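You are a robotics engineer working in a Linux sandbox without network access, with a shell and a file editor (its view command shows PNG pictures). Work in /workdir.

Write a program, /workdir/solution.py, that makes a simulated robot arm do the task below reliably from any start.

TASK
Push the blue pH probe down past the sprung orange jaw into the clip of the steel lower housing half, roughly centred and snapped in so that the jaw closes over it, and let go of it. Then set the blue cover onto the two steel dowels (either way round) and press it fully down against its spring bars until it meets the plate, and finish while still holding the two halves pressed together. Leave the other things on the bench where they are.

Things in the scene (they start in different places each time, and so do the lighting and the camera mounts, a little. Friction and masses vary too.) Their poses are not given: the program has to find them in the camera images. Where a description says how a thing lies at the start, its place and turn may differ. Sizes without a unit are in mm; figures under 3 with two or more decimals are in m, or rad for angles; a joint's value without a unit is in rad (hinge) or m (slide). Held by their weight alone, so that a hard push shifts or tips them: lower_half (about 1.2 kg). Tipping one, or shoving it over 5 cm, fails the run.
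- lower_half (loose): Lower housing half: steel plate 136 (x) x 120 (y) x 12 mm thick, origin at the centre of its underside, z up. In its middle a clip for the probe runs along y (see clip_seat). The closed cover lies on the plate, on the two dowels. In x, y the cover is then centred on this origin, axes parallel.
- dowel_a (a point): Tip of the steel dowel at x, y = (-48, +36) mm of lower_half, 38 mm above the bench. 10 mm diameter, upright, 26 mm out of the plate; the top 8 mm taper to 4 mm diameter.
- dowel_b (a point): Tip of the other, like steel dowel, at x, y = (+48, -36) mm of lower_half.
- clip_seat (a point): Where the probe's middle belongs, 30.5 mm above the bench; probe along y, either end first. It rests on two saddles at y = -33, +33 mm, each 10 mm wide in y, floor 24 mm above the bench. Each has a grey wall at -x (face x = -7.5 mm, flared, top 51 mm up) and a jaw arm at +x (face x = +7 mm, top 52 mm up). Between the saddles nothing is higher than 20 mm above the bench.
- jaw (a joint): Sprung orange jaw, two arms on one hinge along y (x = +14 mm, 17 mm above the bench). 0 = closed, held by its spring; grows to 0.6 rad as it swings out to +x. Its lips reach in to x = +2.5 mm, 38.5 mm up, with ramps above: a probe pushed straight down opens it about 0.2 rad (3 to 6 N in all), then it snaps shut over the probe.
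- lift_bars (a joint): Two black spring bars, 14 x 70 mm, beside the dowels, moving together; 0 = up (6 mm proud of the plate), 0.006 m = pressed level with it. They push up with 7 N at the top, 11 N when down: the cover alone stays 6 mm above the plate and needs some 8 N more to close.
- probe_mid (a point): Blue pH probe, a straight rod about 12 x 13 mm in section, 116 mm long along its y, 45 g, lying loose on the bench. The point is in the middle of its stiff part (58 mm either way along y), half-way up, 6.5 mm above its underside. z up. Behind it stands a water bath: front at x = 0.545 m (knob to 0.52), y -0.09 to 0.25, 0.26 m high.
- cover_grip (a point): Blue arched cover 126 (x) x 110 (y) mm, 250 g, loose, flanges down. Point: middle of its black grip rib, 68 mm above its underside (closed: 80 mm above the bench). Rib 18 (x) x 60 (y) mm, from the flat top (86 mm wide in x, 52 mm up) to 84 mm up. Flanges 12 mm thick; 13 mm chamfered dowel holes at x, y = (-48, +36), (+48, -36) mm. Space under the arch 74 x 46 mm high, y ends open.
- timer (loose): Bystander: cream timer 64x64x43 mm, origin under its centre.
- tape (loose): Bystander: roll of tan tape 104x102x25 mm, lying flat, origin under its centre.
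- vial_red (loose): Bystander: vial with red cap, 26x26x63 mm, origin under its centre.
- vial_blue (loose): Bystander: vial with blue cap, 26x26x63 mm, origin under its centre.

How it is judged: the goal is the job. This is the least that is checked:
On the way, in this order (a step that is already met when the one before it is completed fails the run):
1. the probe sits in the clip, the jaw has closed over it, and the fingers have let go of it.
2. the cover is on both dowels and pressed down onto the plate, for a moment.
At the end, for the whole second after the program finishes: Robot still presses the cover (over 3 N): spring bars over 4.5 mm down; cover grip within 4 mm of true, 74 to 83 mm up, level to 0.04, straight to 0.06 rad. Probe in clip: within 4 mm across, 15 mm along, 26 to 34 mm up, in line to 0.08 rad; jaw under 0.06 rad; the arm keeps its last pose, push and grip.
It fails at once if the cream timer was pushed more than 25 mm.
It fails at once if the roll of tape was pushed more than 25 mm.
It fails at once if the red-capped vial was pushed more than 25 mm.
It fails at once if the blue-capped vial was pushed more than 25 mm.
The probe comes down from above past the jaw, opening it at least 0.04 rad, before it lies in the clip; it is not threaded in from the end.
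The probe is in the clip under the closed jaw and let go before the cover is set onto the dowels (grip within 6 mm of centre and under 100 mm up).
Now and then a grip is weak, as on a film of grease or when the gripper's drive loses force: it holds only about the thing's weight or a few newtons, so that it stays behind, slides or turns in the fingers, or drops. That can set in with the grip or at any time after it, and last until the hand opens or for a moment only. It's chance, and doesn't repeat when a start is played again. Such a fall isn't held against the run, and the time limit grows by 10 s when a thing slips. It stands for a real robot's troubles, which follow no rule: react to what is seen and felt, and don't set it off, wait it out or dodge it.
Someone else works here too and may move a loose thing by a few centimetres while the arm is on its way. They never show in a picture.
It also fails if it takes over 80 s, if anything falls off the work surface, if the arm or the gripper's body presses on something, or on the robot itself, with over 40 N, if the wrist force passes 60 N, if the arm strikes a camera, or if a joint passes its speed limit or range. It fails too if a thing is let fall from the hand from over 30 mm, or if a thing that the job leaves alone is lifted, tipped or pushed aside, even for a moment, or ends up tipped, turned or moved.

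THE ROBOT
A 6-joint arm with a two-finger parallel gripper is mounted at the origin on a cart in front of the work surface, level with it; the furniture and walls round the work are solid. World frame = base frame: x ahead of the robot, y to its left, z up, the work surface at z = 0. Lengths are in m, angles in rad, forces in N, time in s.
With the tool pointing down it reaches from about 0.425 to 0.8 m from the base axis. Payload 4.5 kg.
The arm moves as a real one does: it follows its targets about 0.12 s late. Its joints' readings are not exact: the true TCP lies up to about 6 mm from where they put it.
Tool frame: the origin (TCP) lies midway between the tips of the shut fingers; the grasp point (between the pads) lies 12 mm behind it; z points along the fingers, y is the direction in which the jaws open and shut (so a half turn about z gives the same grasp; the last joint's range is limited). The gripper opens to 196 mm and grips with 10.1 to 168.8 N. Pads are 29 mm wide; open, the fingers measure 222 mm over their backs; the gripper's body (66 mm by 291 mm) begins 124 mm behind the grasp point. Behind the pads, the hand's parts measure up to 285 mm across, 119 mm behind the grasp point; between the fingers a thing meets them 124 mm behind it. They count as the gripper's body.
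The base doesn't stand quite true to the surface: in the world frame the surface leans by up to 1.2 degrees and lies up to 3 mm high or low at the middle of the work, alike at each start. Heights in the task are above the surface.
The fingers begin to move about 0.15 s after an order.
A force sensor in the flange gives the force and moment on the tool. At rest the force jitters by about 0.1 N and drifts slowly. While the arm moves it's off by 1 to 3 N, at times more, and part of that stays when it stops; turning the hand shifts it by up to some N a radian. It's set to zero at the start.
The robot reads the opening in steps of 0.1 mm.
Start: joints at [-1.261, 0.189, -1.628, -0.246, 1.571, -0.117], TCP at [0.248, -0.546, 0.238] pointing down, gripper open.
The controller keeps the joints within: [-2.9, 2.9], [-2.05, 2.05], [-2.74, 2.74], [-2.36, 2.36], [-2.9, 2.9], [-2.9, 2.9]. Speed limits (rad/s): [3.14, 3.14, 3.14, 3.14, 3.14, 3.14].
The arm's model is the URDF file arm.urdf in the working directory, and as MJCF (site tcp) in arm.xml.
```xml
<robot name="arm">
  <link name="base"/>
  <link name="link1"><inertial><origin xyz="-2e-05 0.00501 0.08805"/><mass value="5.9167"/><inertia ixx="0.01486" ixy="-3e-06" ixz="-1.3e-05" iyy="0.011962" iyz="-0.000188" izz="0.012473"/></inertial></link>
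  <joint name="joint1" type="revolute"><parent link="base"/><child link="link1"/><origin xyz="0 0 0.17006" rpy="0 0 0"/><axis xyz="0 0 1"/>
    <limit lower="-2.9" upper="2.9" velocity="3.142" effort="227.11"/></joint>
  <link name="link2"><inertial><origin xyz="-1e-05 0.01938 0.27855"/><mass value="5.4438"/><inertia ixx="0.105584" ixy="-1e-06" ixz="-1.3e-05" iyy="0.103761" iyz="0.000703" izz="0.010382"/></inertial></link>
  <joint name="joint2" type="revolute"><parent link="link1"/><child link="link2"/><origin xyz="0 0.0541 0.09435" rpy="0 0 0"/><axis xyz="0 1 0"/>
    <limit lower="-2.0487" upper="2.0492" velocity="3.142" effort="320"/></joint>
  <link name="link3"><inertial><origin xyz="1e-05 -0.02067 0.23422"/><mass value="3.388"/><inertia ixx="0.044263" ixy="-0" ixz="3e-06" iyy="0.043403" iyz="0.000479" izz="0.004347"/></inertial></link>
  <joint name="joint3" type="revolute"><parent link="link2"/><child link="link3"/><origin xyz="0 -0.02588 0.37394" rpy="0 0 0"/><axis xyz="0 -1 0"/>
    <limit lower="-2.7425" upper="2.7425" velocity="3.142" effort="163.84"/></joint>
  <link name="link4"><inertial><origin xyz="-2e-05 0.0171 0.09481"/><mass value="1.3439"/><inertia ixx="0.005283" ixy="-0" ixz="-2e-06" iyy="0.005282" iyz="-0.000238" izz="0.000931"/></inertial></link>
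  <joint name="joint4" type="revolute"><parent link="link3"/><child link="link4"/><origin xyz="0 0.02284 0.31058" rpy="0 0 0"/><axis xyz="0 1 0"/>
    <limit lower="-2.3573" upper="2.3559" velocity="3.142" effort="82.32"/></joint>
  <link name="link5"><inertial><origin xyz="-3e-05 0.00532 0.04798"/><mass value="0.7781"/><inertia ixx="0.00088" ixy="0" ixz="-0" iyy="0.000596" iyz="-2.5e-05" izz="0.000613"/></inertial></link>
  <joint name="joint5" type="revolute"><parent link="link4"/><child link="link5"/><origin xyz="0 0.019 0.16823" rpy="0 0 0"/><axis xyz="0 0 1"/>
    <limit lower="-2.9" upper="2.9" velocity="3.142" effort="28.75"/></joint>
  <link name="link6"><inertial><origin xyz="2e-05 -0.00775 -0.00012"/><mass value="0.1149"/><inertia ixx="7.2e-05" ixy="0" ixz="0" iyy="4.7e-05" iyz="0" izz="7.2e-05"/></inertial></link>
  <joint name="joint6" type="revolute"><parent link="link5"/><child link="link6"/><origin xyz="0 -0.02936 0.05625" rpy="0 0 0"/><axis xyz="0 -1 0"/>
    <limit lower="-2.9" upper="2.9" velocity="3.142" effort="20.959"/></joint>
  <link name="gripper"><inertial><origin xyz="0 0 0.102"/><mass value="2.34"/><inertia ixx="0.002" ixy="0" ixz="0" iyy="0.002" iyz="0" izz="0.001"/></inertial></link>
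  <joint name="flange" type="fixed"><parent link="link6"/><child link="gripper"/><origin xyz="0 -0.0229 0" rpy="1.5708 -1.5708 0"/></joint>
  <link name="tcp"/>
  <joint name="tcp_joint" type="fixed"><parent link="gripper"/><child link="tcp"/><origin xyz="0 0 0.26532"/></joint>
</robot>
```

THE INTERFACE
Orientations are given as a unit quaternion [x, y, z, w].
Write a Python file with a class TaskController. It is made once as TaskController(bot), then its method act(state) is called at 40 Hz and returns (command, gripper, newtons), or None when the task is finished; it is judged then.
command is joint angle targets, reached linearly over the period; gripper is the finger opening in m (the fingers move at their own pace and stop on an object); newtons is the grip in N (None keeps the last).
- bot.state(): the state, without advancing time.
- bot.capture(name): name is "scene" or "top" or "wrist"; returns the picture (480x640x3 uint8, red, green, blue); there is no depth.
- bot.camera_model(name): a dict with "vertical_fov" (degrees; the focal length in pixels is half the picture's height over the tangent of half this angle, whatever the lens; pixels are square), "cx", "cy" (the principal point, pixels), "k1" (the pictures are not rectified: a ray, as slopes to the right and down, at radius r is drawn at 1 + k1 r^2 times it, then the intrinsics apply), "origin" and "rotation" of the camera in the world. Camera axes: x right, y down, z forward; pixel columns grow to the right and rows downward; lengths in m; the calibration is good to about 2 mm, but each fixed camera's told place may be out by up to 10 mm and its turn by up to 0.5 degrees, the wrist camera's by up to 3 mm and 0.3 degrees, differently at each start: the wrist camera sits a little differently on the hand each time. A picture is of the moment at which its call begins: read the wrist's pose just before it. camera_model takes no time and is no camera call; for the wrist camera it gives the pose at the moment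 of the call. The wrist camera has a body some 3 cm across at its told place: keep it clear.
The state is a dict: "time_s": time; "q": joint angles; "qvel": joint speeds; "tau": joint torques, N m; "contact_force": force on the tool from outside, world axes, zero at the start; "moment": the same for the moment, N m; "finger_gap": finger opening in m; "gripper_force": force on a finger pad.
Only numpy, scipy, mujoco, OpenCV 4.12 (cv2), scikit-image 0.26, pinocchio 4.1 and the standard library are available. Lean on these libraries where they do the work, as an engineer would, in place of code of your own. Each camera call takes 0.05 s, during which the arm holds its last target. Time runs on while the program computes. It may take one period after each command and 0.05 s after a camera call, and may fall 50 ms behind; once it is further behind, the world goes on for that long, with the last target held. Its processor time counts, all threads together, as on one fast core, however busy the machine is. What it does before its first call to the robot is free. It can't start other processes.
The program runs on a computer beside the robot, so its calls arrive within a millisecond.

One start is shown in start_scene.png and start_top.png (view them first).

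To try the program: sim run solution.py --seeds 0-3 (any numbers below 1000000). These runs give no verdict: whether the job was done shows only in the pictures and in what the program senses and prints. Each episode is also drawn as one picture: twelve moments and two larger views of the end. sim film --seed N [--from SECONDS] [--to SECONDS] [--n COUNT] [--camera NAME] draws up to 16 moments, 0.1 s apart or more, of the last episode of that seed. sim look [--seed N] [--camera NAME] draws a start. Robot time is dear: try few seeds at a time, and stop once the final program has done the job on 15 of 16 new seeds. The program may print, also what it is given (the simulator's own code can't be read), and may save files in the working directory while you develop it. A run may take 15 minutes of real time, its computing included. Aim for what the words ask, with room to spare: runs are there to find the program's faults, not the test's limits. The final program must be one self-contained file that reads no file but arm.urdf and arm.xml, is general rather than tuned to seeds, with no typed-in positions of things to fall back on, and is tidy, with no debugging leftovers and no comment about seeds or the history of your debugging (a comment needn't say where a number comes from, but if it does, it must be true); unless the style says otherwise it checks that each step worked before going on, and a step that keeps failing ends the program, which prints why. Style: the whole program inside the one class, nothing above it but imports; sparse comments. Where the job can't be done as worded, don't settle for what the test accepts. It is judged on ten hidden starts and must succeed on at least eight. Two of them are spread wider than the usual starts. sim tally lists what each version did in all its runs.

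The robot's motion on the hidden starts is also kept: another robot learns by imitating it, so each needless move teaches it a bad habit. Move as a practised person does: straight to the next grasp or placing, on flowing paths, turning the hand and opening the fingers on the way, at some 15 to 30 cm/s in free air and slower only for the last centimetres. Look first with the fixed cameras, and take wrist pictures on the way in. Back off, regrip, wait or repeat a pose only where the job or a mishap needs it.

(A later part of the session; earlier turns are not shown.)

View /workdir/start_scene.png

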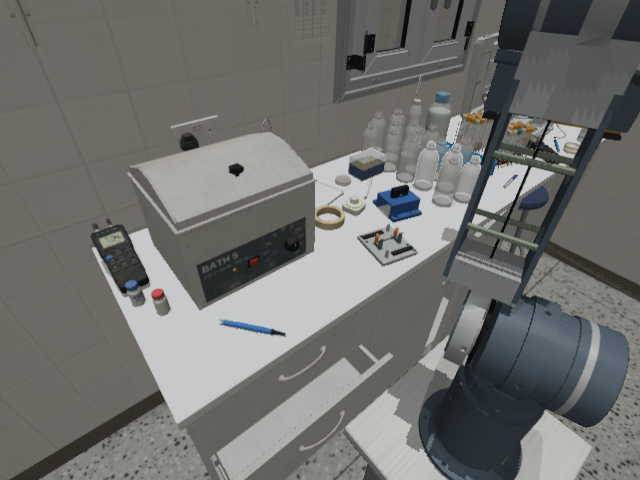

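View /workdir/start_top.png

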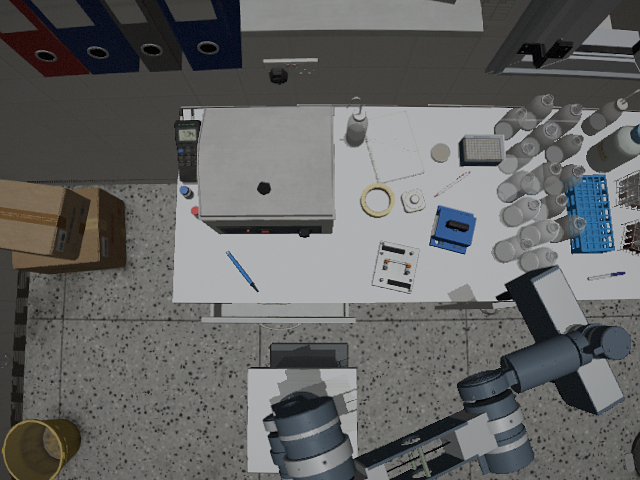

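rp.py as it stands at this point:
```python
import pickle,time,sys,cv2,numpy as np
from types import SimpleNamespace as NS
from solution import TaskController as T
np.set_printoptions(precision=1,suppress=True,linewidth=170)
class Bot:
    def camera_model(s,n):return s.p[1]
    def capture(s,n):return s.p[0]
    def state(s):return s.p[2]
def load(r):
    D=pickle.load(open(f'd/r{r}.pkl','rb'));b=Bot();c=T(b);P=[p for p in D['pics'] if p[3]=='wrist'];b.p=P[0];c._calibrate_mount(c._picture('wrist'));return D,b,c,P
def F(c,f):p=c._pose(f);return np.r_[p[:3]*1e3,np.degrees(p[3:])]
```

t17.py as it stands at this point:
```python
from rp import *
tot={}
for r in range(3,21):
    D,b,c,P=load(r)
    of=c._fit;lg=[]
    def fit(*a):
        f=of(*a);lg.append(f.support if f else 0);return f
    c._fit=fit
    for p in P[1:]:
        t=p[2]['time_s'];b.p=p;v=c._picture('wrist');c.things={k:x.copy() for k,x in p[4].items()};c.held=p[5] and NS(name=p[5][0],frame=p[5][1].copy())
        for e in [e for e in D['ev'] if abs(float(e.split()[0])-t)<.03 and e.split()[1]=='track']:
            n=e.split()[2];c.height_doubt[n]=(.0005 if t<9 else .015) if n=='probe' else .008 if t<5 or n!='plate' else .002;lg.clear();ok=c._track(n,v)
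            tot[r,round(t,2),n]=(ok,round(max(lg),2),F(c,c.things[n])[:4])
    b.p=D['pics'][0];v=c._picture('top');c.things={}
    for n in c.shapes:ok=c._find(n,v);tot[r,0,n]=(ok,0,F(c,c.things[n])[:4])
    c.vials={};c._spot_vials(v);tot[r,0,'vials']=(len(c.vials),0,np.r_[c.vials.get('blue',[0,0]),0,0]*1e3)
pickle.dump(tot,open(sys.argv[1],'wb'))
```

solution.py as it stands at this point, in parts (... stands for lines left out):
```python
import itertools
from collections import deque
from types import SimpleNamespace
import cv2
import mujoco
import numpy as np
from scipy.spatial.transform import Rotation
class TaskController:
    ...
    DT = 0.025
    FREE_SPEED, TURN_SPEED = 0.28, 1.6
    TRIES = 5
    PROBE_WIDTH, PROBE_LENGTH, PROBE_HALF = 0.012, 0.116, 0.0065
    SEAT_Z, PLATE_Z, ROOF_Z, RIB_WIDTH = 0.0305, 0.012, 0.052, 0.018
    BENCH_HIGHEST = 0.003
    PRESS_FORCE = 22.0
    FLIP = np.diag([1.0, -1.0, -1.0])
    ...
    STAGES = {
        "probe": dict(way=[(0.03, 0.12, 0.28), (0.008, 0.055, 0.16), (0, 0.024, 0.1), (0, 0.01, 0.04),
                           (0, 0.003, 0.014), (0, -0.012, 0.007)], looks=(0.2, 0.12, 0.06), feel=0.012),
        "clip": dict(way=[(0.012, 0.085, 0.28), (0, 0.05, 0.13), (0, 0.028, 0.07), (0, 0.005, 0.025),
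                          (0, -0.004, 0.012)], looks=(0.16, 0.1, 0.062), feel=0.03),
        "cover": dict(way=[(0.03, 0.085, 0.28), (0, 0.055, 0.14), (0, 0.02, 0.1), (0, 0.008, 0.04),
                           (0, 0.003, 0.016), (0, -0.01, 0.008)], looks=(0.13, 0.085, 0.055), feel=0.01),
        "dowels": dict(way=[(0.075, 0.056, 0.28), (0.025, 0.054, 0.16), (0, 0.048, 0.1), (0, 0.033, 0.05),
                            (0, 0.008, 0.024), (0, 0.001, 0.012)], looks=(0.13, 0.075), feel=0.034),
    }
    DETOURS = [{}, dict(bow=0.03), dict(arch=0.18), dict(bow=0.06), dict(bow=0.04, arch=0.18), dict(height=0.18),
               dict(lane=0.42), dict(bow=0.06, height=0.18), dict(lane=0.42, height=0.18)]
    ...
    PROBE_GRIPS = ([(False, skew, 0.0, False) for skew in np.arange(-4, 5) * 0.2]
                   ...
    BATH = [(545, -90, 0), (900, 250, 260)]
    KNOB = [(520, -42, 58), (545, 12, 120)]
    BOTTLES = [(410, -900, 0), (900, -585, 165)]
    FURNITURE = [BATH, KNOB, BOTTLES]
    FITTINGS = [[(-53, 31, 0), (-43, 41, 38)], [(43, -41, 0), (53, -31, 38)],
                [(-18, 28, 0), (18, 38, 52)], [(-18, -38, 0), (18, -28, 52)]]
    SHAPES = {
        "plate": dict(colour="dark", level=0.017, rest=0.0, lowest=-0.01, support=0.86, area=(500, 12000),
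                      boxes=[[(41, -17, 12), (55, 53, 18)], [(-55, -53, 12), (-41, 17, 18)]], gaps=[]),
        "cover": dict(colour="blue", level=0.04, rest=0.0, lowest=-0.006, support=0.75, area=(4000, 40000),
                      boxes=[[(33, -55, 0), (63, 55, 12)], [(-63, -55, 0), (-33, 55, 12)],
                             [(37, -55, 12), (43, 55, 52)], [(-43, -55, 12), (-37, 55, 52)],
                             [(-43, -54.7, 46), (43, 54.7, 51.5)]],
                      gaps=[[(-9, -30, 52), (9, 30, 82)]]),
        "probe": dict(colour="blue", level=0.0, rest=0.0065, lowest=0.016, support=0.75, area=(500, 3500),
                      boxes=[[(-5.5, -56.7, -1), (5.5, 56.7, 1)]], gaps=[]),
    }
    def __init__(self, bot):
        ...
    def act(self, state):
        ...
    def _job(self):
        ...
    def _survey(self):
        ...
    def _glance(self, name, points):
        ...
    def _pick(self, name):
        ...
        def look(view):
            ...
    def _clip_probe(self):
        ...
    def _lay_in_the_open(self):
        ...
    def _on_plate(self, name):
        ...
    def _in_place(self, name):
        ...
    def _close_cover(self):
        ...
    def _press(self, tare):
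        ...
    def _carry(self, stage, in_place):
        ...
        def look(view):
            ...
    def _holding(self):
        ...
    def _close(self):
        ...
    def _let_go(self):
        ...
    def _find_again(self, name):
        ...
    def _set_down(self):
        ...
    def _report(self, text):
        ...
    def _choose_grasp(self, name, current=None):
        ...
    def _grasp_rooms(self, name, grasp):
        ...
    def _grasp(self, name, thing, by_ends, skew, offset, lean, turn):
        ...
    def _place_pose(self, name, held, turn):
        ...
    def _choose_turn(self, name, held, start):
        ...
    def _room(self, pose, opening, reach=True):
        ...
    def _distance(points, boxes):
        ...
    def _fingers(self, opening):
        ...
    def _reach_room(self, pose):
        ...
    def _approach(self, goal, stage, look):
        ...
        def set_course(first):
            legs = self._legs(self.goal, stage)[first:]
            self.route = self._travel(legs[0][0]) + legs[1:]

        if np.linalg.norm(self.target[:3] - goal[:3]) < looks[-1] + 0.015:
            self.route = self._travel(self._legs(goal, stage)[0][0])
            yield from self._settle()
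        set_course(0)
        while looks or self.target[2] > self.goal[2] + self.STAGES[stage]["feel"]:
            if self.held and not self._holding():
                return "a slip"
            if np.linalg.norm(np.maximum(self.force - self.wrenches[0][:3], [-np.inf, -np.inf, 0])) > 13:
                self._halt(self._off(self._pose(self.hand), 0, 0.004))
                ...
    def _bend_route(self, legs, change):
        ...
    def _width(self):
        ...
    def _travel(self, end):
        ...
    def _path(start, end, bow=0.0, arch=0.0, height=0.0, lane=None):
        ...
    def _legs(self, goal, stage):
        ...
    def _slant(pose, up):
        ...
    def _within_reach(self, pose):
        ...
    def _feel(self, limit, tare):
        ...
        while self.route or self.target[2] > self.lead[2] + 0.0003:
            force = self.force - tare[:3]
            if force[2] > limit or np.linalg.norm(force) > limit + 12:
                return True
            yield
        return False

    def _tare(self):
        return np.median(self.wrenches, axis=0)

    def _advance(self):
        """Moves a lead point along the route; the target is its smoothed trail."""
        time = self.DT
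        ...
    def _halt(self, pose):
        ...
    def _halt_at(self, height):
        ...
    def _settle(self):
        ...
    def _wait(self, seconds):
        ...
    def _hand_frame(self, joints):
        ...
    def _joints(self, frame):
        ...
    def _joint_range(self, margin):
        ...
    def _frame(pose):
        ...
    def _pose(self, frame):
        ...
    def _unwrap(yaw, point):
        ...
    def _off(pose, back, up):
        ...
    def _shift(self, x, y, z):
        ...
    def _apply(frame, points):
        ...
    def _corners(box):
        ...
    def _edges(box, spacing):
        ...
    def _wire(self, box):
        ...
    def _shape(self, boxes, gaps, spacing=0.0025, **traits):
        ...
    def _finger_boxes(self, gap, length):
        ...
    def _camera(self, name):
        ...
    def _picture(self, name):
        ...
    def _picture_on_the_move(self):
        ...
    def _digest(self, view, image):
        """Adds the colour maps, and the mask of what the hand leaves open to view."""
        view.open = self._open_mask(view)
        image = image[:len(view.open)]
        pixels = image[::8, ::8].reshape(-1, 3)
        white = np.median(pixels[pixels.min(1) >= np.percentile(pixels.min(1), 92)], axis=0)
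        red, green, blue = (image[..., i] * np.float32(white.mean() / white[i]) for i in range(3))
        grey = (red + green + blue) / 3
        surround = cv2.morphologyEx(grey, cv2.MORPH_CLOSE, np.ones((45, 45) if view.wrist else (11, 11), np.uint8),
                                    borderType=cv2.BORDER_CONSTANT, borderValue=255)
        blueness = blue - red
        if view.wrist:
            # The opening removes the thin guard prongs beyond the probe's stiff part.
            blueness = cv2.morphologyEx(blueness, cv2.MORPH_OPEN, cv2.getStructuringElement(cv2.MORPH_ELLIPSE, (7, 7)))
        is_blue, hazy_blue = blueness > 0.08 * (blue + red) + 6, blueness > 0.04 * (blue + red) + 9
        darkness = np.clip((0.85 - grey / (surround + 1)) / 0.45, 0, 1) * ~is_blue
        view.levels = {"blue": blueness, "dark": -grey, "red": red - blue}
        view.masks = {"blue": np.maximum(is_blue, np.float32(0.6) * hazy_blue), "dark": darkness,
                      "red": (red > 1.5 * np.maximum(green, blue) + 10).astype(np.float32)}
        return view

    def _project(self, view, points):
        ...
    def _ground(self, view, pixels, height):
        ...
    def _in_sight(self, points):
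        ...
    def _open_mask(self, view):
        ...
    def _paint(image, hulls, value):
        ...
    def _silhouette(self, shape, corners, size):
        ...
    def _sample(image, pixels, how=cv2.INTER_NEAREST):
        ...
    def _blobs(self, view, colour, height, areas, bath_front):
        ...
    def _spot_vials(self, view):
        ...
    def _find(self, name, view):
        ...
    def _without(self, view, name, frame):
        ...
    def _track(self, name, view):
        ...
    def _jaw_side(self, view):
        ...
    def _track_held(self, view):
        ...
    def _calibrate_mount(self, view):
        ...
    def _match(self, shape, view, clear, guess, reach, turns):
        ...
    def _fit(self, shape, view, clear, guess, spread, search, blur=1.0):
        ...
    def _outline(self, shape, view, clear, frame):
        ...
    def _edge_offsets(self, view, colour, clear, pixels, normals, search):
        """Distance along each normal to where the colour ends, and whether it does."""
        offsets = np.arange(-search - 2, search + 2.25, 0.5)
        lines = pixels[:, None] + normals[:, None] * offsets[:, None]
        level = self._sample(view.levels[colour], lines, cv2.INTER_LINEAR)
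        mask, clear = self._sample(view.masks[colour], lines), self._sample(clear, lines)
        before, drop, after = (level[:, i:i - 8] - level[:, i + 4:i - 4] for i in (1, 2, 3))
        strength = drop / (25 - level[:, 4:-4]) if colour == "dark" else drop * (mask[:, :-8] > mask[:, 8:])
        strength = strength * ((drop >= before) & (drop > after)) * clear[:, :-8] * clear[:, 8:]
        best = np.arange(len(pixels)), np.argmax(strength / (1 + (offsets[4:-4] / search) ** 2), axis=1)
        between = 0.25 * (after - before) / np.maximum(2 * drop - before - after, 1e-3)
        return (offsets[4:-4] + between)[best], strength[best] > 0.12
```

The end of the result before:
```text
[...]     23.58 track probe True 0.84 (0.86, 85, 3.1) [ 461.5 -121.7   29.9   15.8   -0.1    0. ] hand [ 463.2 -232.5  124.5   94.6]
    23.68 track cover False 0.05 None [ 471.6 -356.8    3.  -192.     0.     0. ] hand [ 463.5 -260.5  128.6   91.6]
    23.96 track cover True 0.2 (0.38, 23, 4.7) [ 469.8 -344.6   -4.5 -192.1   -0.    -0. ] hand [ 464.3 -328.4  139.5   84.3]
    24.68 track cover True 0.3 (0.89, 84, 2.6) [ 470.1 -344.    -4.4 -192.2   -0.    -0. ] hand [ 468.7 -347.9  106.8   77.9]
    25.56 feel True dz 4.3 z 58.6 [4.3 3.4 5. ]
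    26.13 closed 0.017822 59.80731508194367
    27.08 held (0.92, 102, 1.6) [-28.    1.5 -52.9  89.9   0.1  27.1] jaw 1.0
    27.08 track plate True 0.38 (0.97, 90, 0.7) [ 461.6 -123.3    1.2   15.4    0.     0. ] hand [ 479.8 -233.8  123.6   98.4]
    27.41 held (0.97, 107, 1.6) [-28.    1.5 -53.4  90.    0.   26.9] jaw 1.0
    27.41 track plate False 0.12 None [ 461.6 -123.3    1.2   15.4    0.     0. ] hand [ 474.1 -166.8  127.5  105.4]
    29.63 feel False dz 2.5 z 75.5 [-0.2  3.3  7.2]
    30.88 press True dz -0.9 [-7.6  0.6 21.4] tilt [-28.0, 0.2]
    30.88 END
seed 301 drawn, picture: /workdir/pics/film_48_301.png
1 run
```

```bash
cd /workdir && cat > t20.py <<'EOF'
from rp import *
D,b,c,P=load(int(sys.argv[1]));out=[]
oe=c._edge_offsets;E=[]
def eo(v,col,cl,px,nr,se):
    r=oe(v,col,cl,px,nr,se);E.append((px,nr,*r));return r
c._edge_offsets=eo;of=c._fit;FF=[]
def fit(*a):
    E.clear();f=of(*a);FF.append((f and (round(f.support,2),f.count,F(c,f.frame)[:4]),list(E)));return f
c._fit=fit
for t in map(float,sys.argv[2:]):
    p=min(P,key=lambda p:abs(p[2]['time_s']-t));b.p=p;v=c._picture('wrist');im=cv2.resize(p[0][:300,100:500],None,fx=1.5,fy=1.5)
    n=[e for e in D['ev'] if abs(float(e.split()[0])-t)<.03 and e.split()[1]=='track'][0].split()[2]
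    c.things={k:x.copy() for k,x in p[4].items()};c.held=p[5] and NS(name=p[5][0],frame=p[5][1]);c.height_doubt[n]=.0005 if n=='probe' else .002;FF.clear();ok=c._track(n,v)
    print(t,n,ok,[f[0] for f in FF])
    f=max(FF,key=lambda f:f[0][0] if f[0] else 0)
    if f[1]:
        px,nr,off,fd=f[1][-1]
        for q,nn,o,k in zip(px,nr,off,fd):cv2.circle(im,tuple(np.round((q+nn*o*k-[100,0])*1.5).astype(int)),1,(0,255,0) if k and abs(o)<1.5 else (255,255,0) if k else (255,0,0),-1)
    cv2.putText(im,f"{t}",(5,20),0,.6,(0,160,0),2);out.append(im)
cv2.imwrite('p.png',np.vstack([np.hstack(out[i:i+3]) for i in range(0,len(out),3)])[...,::-1])
EOF
python t20.py 21 3.70 4.30 6.20 11.18 11.93 15.40
```

View /workdir/p.png

```text
3.7 probe False [None, None]
4.3 probe False [(np.float64(0.64), np.int64(63), array([471.5, 324.2,   9.5,  94.2])), (np.float64(0.64), np.int64(63), array([471.5, 324.2,   9.5,  94.2])), None]
6.2 probe False [(np.float64(0.72), np.int64(71), array([470.4, 324.8,   9.5,  94.4])), (np.float64(0.74), np.int64(73), array([470.4, 324.8,   9.5,  94.5])), (np.float64(0.72), np.int64(71), array([470.4, 324.8,   9.5,  94.4])), (np.float64(0.74), np.int64(73), array([470.4, 324.8,   9.5,  94.5]))]
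11.18 plate False [(np.float64(0.85), np.int64(83), array([ 462.1, -124.5,    1.5,   16.2])), (np.float64(0.85), np.int64(83), array([ 462.1, -124.5,    1.5,   16.2]))]
11.93 plate False [(np.float64(0.72), np.int64(49), array([ 462.4, -124.2,    0.8,   16.2])), (np.float64(0.72), np.int64(49), array([ 462.4, -124.3,    0.9,   16.2]))]
15.4 plate False [(np.float64(0.74), np.int64(100), array([ 462.3, -124.6,    2.3,   16.2])), (np.float64(0.74), np.int64(100), array([ 462.3, -124.6,    2.2,   16.2]))]
```

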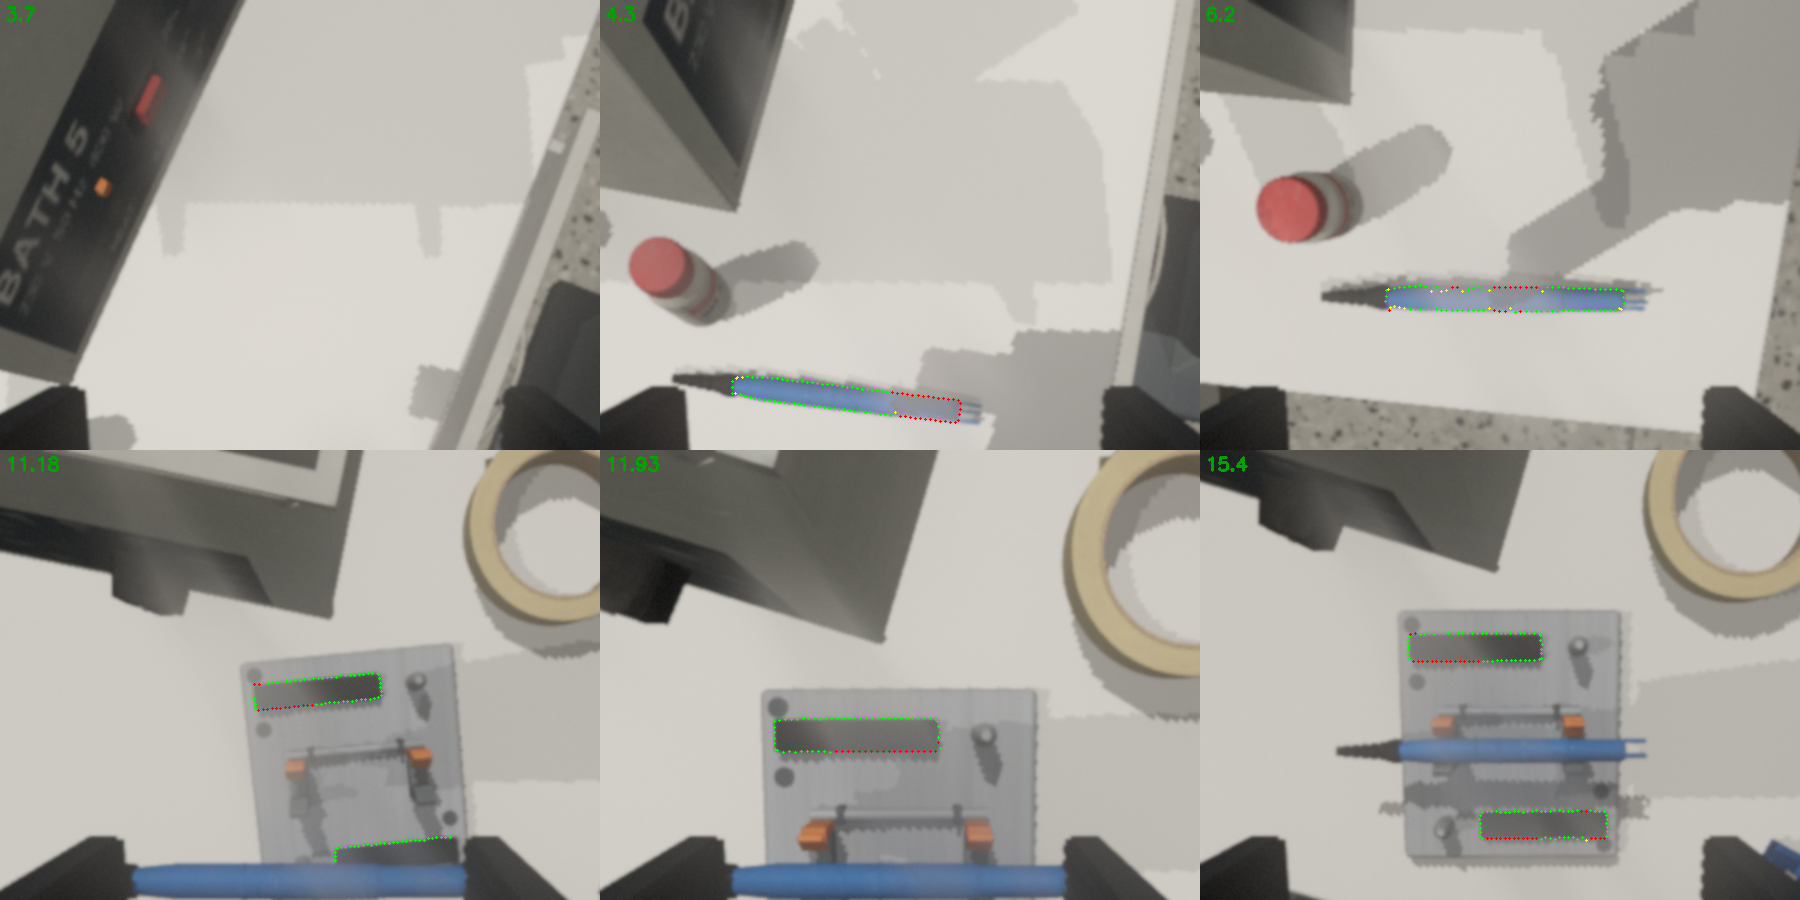

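```bash
cd /workdir && export OMP_NUM_THREADS=1; sed -i 's/range(3,21)/range(3,22)/' t17.py; python t17.py d/a.pk; cat > e15.py <<'EOF'
exec(open('ed.py').read())
R("blueness > 0.04 * (blue + red) + 9","blueness > 0.02 * (blue + red) + 7")
R("np.float32(0.6) * hazy_blue","np.float32(0.375) * hazy_blue")
R("strength[best] > 0.12","strength[best] > (0.12 if search > 4 else 0.06)")
W()
EOF
python e15.py; python t17.py d/b.pk; cat > t21.py <<'EOF'
import pickle,numpy as np
np.set_printoptions(precision=1,suppress=True)
a,b=(pickle.load(open(f'd/{x}.pk','rb')) for x in 'ab')
for k in a:
    if k[1] and (a[k][0]!=b[k][0] or np.abs(a[k][2]-b[k][2]).max()>1.0 or not b[k][0] and b[k][1]>.55) or not k[1] and (a[k][0]!=b[k][0] or np.abs(a[k][2]-b[k][2])[:2].max()>6):
        nb=[(abs(j[1]-k[1]),a[j][2]) for j in a if j[0]==k[0] and j[2]==k[2] and j!=k and j[1] and a[j][0]]
        print(k,a[k][0],float(a[k][1]),a[k][2],'->',b[k][0],float(b[k][1]),b[k][2],'| nb',min(nb,key=lambda x:x[0])[1] if nb else '')
print(sum(bool(a[k][0]) for k in a),sum(bool(b[k][0]) for k in b),len(a))
EOF
python t21.py
```

```text
(10, 2.62, 'probe') False 0.71 [455.1  78.6   9.5  54. ] -> False 0.71 [455.1  78.6   9.5  54. ] | nb [442.6 102.7   9.5  51.8]
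(10, 7.38, 'plate') False 1.0 [ 478.6 -301.1   -2.     2.1] -> False 1.0 [ 478.6 -301.1   -2.     2.1] | nb [ 474.7 -300.3   -2.1    2.5]
(10, 14.43, 'cover') False 0.71 [ 536.6 -442.2   50.6    5.4] -> False 0.73 [ 536.6 -442.2   50.6    5.4] | nb [ 536.4 -440.2   -1.2   10.9]
(10, 27.18, 'plate') False 1.0 [ 476.6 -299.8   -0.2    2.9] -> False 1.0 [ 476.6 -299.8   -0.2    2.9] | nb [ 476.6 -299.8   -0.3    3. ]
(12, 7.44, 'plate') False 1.0 [ 478.5 -301.2   -1.9    2.1] -> False 1.0 [ 478.5 -301.2   -1.9    2.1] | nb [ 474.8 -300.3   -2.     2.4]
(12, 24.9, 'cover') False 0.59 [ 476.4 -301.5   60.6 -177.8] -> False 0.61 [ 476.4 -301.5   60.6 -177.8] | nb [ 476.4 -319.6   31.9   -1.8]
(12, 28.8, 'plate') False 1.0 [ 475.4 -299.6   -0.2    2.1] -> False 1.0 [ 475.4 -299.6   -0.2    2.1] | nb [ 475.4 -299.6   -0.3    2.1]
(13, 10.96, 'cover') False 0.9 [ 441.1 -326.5    3.   102. ] -> False 0.92 [ 441.1 -326.5    3.   102. ] | nb [ 444.3 -331.9   -2.6   99.3]
(15, 8.33, 'plate') False 0.95 [ 444.6 -279.6   -2.9 -198.8] -> False 0.95 [ 444.6 -279.6   -2.9 -198.8] | nb [ 440.8 -286.5   -3.1 -198. ]
(15, 11.78, 'probe') True 0.76 [ 441.3 -286.9   29.9 -199.7] -> True 0.76 [ 440.7 -287.3   27.  -199.7] | nb [472.7 244.1   9.5  53. ]
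(16, 6.66, 'plate') False 0.85 [ 451.  -231.7    0.2   12.8] -> False 0.85 [ 451.  -231.7    0.2   12.8] | nb [ 451.  -231.4    1.1   12.8]
(16, 10.06, 'cover') False 0.65 [ 441.5 -452.8    3.    48. ] -> False 0.67 [ 441.5 -452.8    3.    48. ] | nb [ 437.  -458.8   -2.2   49. ]
(17, 17.05, 'cover') False 0.97 [ 502.6 -463.4    3.    78. ] -> False 0.97 [ 502.6 -463.4    3.    78. ] | nb [ 492.9 -482.3   -3.7   78.1]
(19, 16.83, 'plate') False 1.0 [ 442.9 -290.1   -1.4   -0.7] -> False 1.0 [ 442.9 -290.1   -1.4   -0.7] | nb [ 439.1 -288.5    0.3   -0.7]
(20, 9.18, 'plate') False 0.9 [ 465.1 -125.     0.9   16.1] -> False 1.0 [ 465.1 -125.     0.9   16.1] | nb [ 461.2 -124.5    1.3   16.2]
(21, 4.3, 'probe') False 0.64 [444.2 305.6   9.5  96. ] -> True 0.88 [471.8 324.3   9.5  94.2] | nb [471.2 324.1   9.5  94.3]
(21, 6.2, 'probe') False 0.74 [471.2 324.    9.5  94.3] -> True 0.91 [470.4 324.6   9.5  94.2] | nb [470.6 324.8   9.5  93.9]
(21, 11.18, 'plate') False 0.85 [ 465.1 -125.     0.9   16.1] -> True 0.99 [ 462.1 -124.5    1.5   16.2] | nb [ 461.1 -124.5    1.2   16.1]
(21, 11.65, 'plate') False 0.68 [ 465.1 -125.     0.9   16.1] -> True 1.0 [ 462.4 -124.4    1.2   16.2] | nb [ 461.1 -124.5    1.2   16.1]
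(21, 11.93, 'plate') False 0.72 [ 465.1 -125.     0.9   16.1] -> True 1.0 [ 462.5 -124.3    1.1   16.2] | nb [ 461.1 -124.5    1.2   16.1]
(21, 15.4, 'plate') False 0.74 [ 465.1 -125.     0.9   16.1] -> True 0.96 [ 462.3 -124.6    2.4   16.2] | nb [ 461.1 -124.5    1.2   16.1]
368 374 414
```

```bash
cd /workdir && awk 'length>120{print FNR": "length}' solution.py; cp solution.py d/solution_final.py; sim run solution.py --seeds 400-403
```

```text
seed 400: ran (18.42 s, 0.38 s of it while the program computed)
  peaks (forces smoothed over 0.04 s; joint_speed as a share of its limit): {'wrist_N': 20.88, 'joint_speed': 0.51}
  printed:
    Probe clipped in, cover pressed down.
seed 401: ran (19.42 s, 0.27 s of it while the program computed)
  peaks (forces smoothed over 0.04 s; joint_speed as a share of its limit): {'wrist_N': 18.99, 'joint_speed': 0.79}; upsets: ['probe was moved 19 mm at 2.5 s']
  printed:
    Probe clipped in, cover pressed down.
seed 402: ran (19.24 s, 0.32 s of it while the program computed)
  peaks (forces smoothed over 0.04 s; joint_speed as a share of its limit): {'wrist_N': 19.5, 'joint_speed': 0.54}; upsets: ['probe was moved 20 mm at 2.0 s']
  printed:
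    Probe clipped in, cover pressed down.
seed 403: ran (20.93 s, 0.38 s of it while the program computed)
  peaks (forces smoothed over 0.04 s; joint_speed as a share of its limit): {'wrist_N': 20.18, 'joint_speed': 0.63}; upsets: ['probe was moved 28 mm at 2.6 s']
  printed:
    Probe clipped in, cover pressed down.
seed 400 drawn, picture: /workdir/pics/film_52_400.png
seed 401 drawn, picture: /workdir/pics/film_52_401.png
seed 402 drawn, picture: /workdir/pics/film_52_402.png
seed 403 drawn, picture: /workdir/pics/film_52_403.png
4 run
```

```bash
cd /workdir && sim run solution.py --seeds 404-407
```

```text
seed 404: ran (20.33 s, 0.31 s of it while the program computed)
  peaks (forces smoothed over 0.04 s; joint_speed as a share of its limit): {'wrist_N': 20.82, 'joint_speed': 0.65}; upsets: ['probe was moved 27 mm at 2.8 s']
  printed:
    Probe clipped in, cover pressed down.
seed 405: ran (33.02 s, 0.4 s of it while the program computed)
  peaks (forces smoothed over 0.04 s; joint_speed as a share of its limit): {'wrist_N': 20.08, 'joint_speed': 0.79}
  printed:
    8.9 s: a bump while carrying the probe
    Probe clipped in, cover pressed down.
seed 406: ran (19.89 s, 0.29 s of it while the program computed)
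  peaks (forces smoothed over 0.04 s; joint_speed as a share of its limit): {'wrist_N': 19.89, 'joint_speed': 0.63}
  printed:
    Probe clipped in, cover pressed down.
seed 407: ran (19.07 s, 0.4 s of it while the program computed)
  peaks (forces smoothed over 0.04 s; joint_speed as a share of its limit): {'wrist_N': 20.77, 'joint_speed': 0.5}
  printed:
    Probe clipped in, cover pressed down.
seed 404 drawn, picture: /workdir/pics/film_56_404.png
seed 405 drawn, picture: /workdir/pics/film_56_405.png
seed 406 drawn, picture: /workdir/pics/film_56_406.png
seed 407 drawn, picture: /workdir/pics/film_56_407.png
4 run
```

```bash
cd /workdir && sim film --seed 405 --from 7.2 --to 10.2 --n 12 --camera scene;  sim film --seed 405 --from 7.5 --to 24 --n 16 --camera wrist
```

View /workdir/pics/film_56_405.png

```text
picture: /workdir/pics/part_7_405.png
picture: /workdir/pics/part_8_405.png
```

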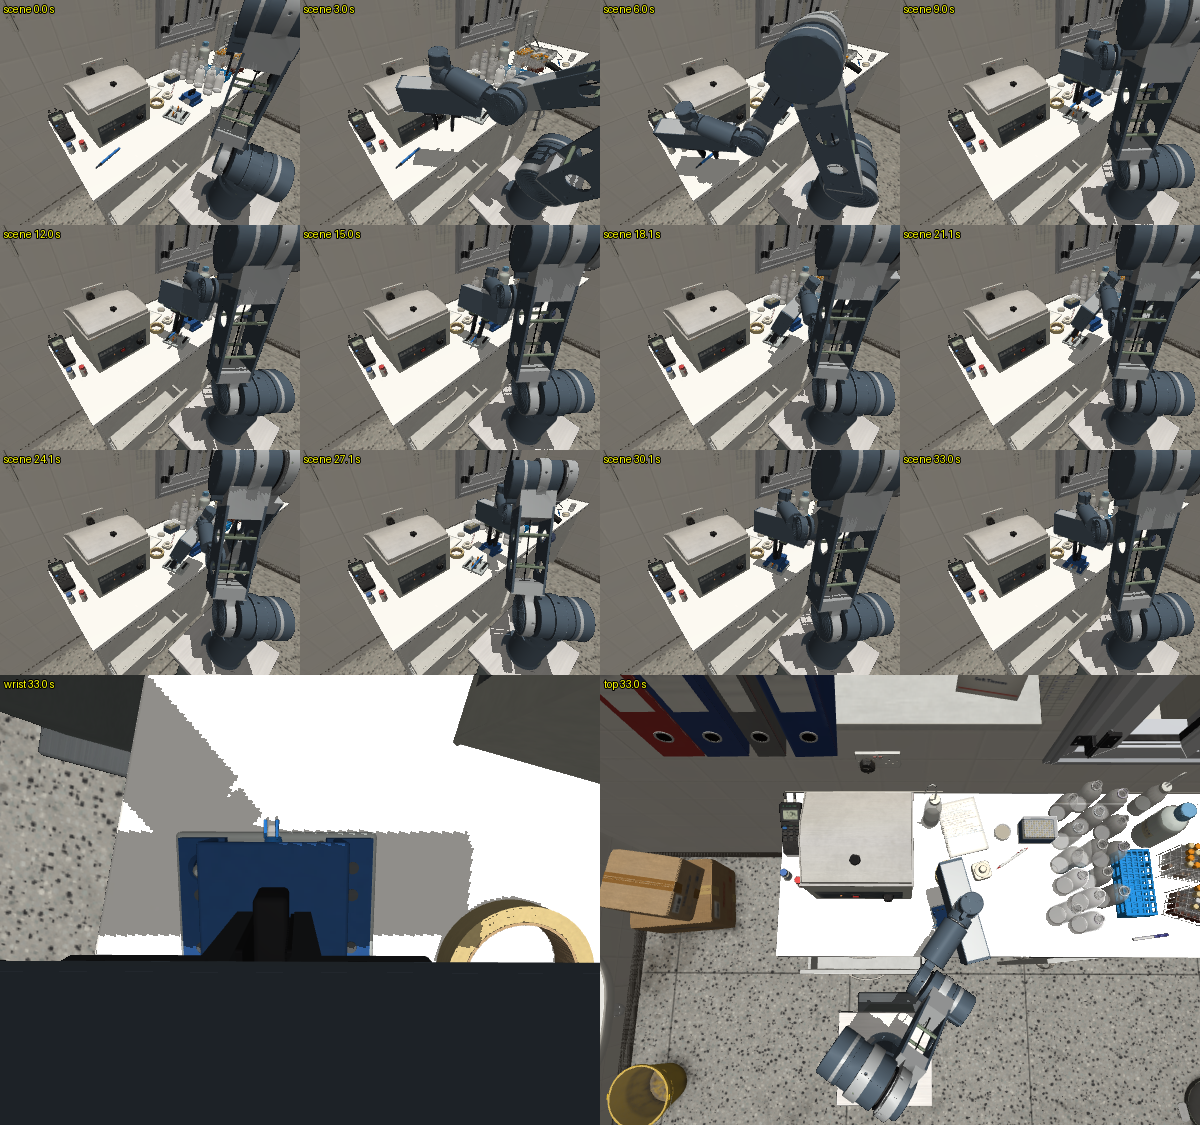

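View /workdir/pics/part_8_405.png

View /workdir/pics/part_7_405.png

```bash
cd /workdir && python - <<'EOF'
import pickle,numpy as np
np.set_printoptions(precision=1,suppress=True,linewidth=170)
for r in range(3,22):
    L=pickle.load(open(f'd/r{r}.pkl','rb'))['log']
    F=np.array([l[0]['contact_force'] for l in L]);z=np.array([l[2][2,3] for l in L]);t=np.array([l[0]['time_s'] for l in L])
    d=F[9:]-F[:-9];d[:,2]=np.maximum(d[:,2],0);n=np.linalg.norm(d,axis=1)*(z[9:]>.1)*(z[:-9]>.1)
    i=n.argmax();d4=F[3:]-F[:-3];d4[:,2]=np.maximum(d4[:,2],0);n4=np.linalg.norm(d4,axis=1)*(z[3:]>.1)
    print(r,round(n[i],1),round(t[i+9],2),d[i],'short',round(n4.max(),1),'|',np.linalg.norm(F[i:i+16]-F[i],axis=1))
EOF
```

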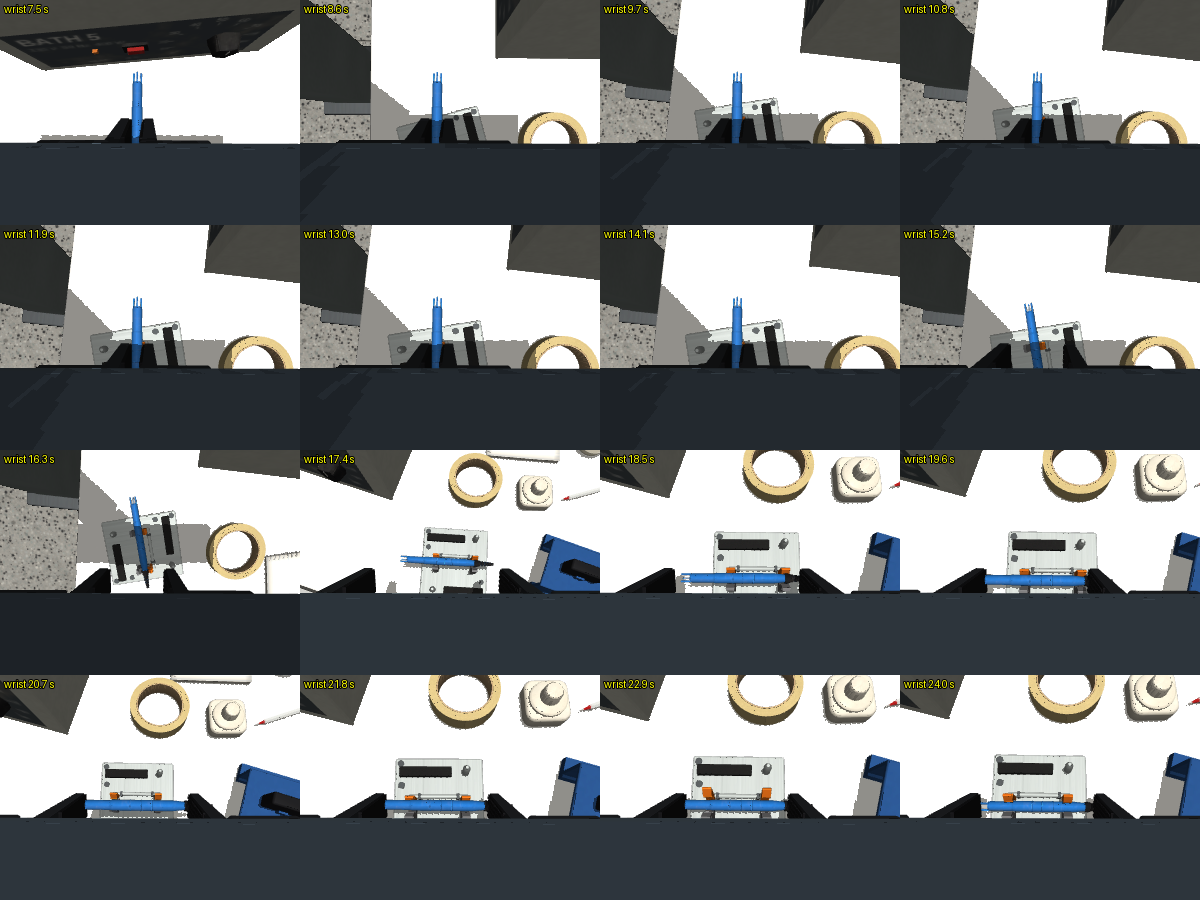

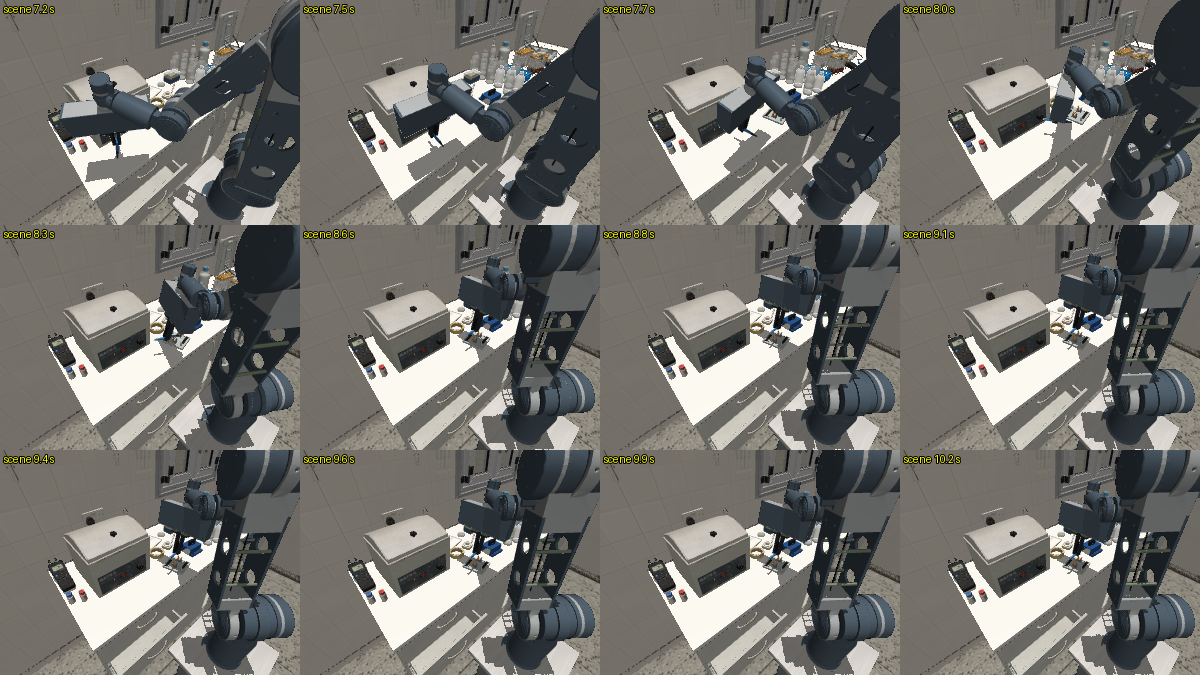

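```text
3 9.4 6.56 [ 0.9 -9.4  0. ] short 9.8 | [0.  1.  2.3 1.4 1.7 1.6 2.6 3.3 3.4 9.8 3.  1.  1.1 1.1 1.8 1.5]
4 8.7 12.58 [ 3.3 -8.   0. ] short 9.8 | [0.  2.1 4.3 3.2 4.4 4.5 4.8 4.  4.3 8.7 4.8 2.6 3.  5.3 5.1 6.4]
5 6.7 7.32 [1.  4.9 4.5] short 7.2 | [0.  8.2 8.1 6.1 6.  6.3 6.3 6.  5.9 6.7 5.5 3.9 4.4 4.5 6.2 5.6]
6 16.4 8.28 [ -8.2 -14.    2.4] short 16.1 | [ 0.   1.6  3.2  3.6  1.9  4.7  5.5  6.3 14.6 16.4 16.4 15.6 15.5 16.  15.7 15.2]
7 8.3 20.87 [-2.2  7.9  1. ] short 8.1 | [0.  0.8 1.4 1.9 1.6 3.  4.9 4.8 3.7 8.3 3.2 5.2 5.2 3.7 5.  5.9]
8 7.4 7.12 [-1.7  6.2  3.6] short 6.5 | [0.  3.2 3.3 4.1 2.9 3.3 4.5 3.9 5.2 7.4 6.2 5.7 5.  4.3 2.4 1.9]
9 7.9 3.09 [3.5 7.  1.3] short 7.0 | [0.  1.8 2.5 2.1 2.9 2.6 3.7 3.6 2.6 7.9 3.3 3.  3.1 2.5 2.  2.3]
10 14.6 18.5 [-3.  -0.5 14.3] short 14.6 | [ 0.   5.   1.   0.5  0.9  1.2  1.2  1.1 13.3 14.6  8.9  2.7  1.9  2.5  2.6  2.8]
11 7.9 12.59 [ 4.1 -6.7  0. ] short 7.6 | [0.  2.9 5.6 5.  5.1 4.3 4.1 6.  5.1 8.1 3.  4.1 5.1 5.9 5.  5. ]
12 20.0 22.18 [-4.8  0.3 19.4] short 20.2 | [ 0.   1.   2.1  1.3  1.9  1.2  0.6  8.8 17.1 20.  12.6  3.1  2.3  2.9  3.1  2.7]
13 7.3 1.93 [-2.9 -6.7  0. ] short 7.3 | [0.  9.5 8.9 7.3 6.5 6.3 6.7 6.9 7.2 7.3 6.4 7.4 6.9 6.9 8.6 7.3]
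14 7.5 8.09 [ 0.9 -7.4  0. ] short 9.8 | [0.  3.1 2.4 2.  2.8 1.7 1.6 3.4 3.4 7.5 2.8 3.5 3.7 4.4 2.8 3.3]
15 9.4 8.73 [ 1.5 -9.3  0.2] short 7.5 | [0.  3.2 4.6 5.3 4.3 5.8 4.8 6.6 6.6 9.4 5.7 5.9 8.  7.5 7.7 7.2]
16 8.5 6.66 [-0.1  8.3  1.7] short 8.8 | [ 0.   9.5  9.4  8.8  8.7 10.1  9.8  7.6  7.5  8.5  4.8  8.2  7.6  7.1  6.   5. ]
17 6.6 7.68 [ 1.6 -6.4  0. ] short 8.2 | [0.  1.4 1.6 1.5 2.  2.2 1.5 2.6 3.1 7.  4.2 3.3 3.4 3.2 3.7 3.1]
18 8.6 16.09 [-1.3 -8.5  0. ] short 7.0 | [0.  1.4 3.9 3.8 4.6 4.5 4.2 5.  5.4 8.6 6.3 6.4 6.2 6.9 6.6 7.1]
19 11.9 16.91 [  5.5 -10.5   0.3] short 9.7 | [ 0.   0.5  1.5  2.7  3.   3.7  4.3  3.5  5.7 11.9  6.1  5.9  7.8  8.1  6.7  8.1]
20 5.9 1.93 [-0.7 -5.9  0.5] short 7.4 | [0.  1.4 1.8 1.7 0.9 1.9 2.1 3.3 3.  5.9 4.4 3.  2.  1.6 1.4 1.4]
21 8.3 27.16 [0.6 8.2 0.8] short 9.4 | [0.  0.8 1.8 3.3 2.9 3.5 5.1 4.7 4.2 8.3 1.7 2.2 3.  4.6 3.3 3.7]
```

```bash
cd /workdir && cat > e16.py <<'EOF'
exec(open('ed.py').read())
R('''            if np.linalg.norm(np.maximum(self.force - self.wrenches[0][:3], [-np.inf, -np.inf, 0])) > 13:
''','''            if self._bumped():
''')
R('''    def _tare(self):''','''    def _bumped(self):
        """A sideways or upward push that lasts two periods; the jolt of pausing for a picture lasts one."""
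        forces = np.array(self.wrenches)[:, :3]
        rise = np.maximum(forces[-2:] - np.median(forces[:7], axis=0), [-np.inf, -np.inf, 0])
        return np.linalg.norm(rise, axis=1).min() > 12

    def _tare(self):''')
W()
EOF
python e16.py; python - <<'EOF'
import pickle,numpy as np
for r in range(3,22):
    L=pickle.load(open(f'd/r{r}.pkl','rb'))['log']
    F=np.array([l[0]['contact_force'] for l in L]);z=np.array([l[2][2,3] for l in L]);t=np.array([l[0]['time_s'] for l in L])
    n=[np.linalg.norm(np.maximum(F[i-1:i+1]-np.median(F[i-9:i-2],0),[-99,-99,0]),axis=1).min()*(z[i]>.085) for i in range(9,len(F))]
    i=int(np.argmax(n));print(r,round(n[i],1),round(t[i+9],2),round(z[i+9],3),end=' | ')
EOF
python - <<'EOF'
import pickle,numpy as np
from solution import TaskController as T
np.set_printoptions(precision=1,suppress=True,linewidth=170);c=T(None)
D=pickle.load(open('d/r6.pkl','rb'))
print()
for st,t,h,o in D['log']:
    if 8.05<st['time_s']<9.3 and round(st['time_s']*40)%3==0:print(round(st['time_s'],2),c._pose(h)*[1e3,1e3,1e3,57,57,57],np.array(st['contact_force']),np.array(st['moment']))
EOF
```

```text
3 4.8 12.96 0.098 | 4 5.0 16.03 0.12 | 5 3.9 2.42 0.141 | 6 15.3 8.31 0.1 | 7 10.9 15.84 0.094 | 8 3.8 13.47 0.127 | 9 4.4 6.82 0.154 | 10 12.9 18.5 0.111 | 11 16.7 20.82 0.09 | 12 18.1 22.18 0.11 | 13 4.7 7.08 0.104 | 14 3.8 12.22 0.128 | 15 5.0 8.43 0.107 | 16 4.6 1.56 0.191 | 17 4.6 1.32 0.211 | 18 4.5 15.82 0.107 | 19 4.7 1.38 0.212 | 20 5.7 1.96 0.2 | 21 5.7 1.98 0.2 | 
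8.11 [462.1 260.7 103.1 -13.8   0.1   0.5] [-0.4 14.9 -1. ] [ 2.9 -0.8  1.3]
8.18 [451.3 244.6 104.   -8.9  -0.    0.5] [-1.9 16.9 -0.2] [ 3.6 -0.7  1.5]
8.26 [442.1 230.9 103.   -4.9  -0.    0.5] [-8.7  8.3  3.6] [0.4 0.9 0.3]
8.33 [435.9 218.4  98.5  -2.4  -0.1   0. ] [-5.9  3.2  0.6] [-0.4  0.2  0.2]
8.41 [432.7 213.4  92.7  -0.9  -0.1   0. ] [-5.7  3.   1. ] [-0.2  0.1  0.2]
8.48 [431.7 211.5  85.3  -0.3  -0.2   0. ] [-5.3  3.8  0.2] [-0.1  0.   0.2]
8.56 [431.3 210.8  76.7  -0.1  -0.2   0. ] [-5.3  3.9 -0.3] [-0.   0.   0.2]
8.63 [431.2 210.7  67.7  -0.   -0.1   0. ] [-4.3  4.4 -0.6] [-0.   0.   0.2]
8.71 [431.2 210.6  58.7  -0.   -0.1   0. ] [-4.7  4.5 -0.3] [-0.   0.   0.2]
8.78 [431.2 210.6  49.7  -0.   -0.1   0. ] [-4.6  3.4 -1.4] [-0.   0.   0.2]
8.86 [431.2 210.6  40.7  -0.   -0.1   0. ] [-6.   5.1 -1.2] [-0.   0.   0.2]
8.93 [431.1 210.6  32.4  -0.   -0.1   0. ] [-4.7  4.2 -1.2] [-0.   0.   0.2]
9.01 [431.  210.5  25.7  -0.   -0.1   0. ] [-3.8  3.9 -1.6] [-0.   0.   0.2]
9.08 [430.9 210.5  21.3  -0.   -0.1   0. ] [-4.2  3.9 -0.8] [-0.   0.   0.2]
9.16 [430.7 210.4  18.9  -0.   -0.1   0. ] [-5.   4.8 -0.9] [-0.   0.   0.2]
9.23 [430.6 210.4  18.2  -0.   -0.1   0. ] [-4.1  5.   0.7] [ 0.  -0.1  0.2]
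```

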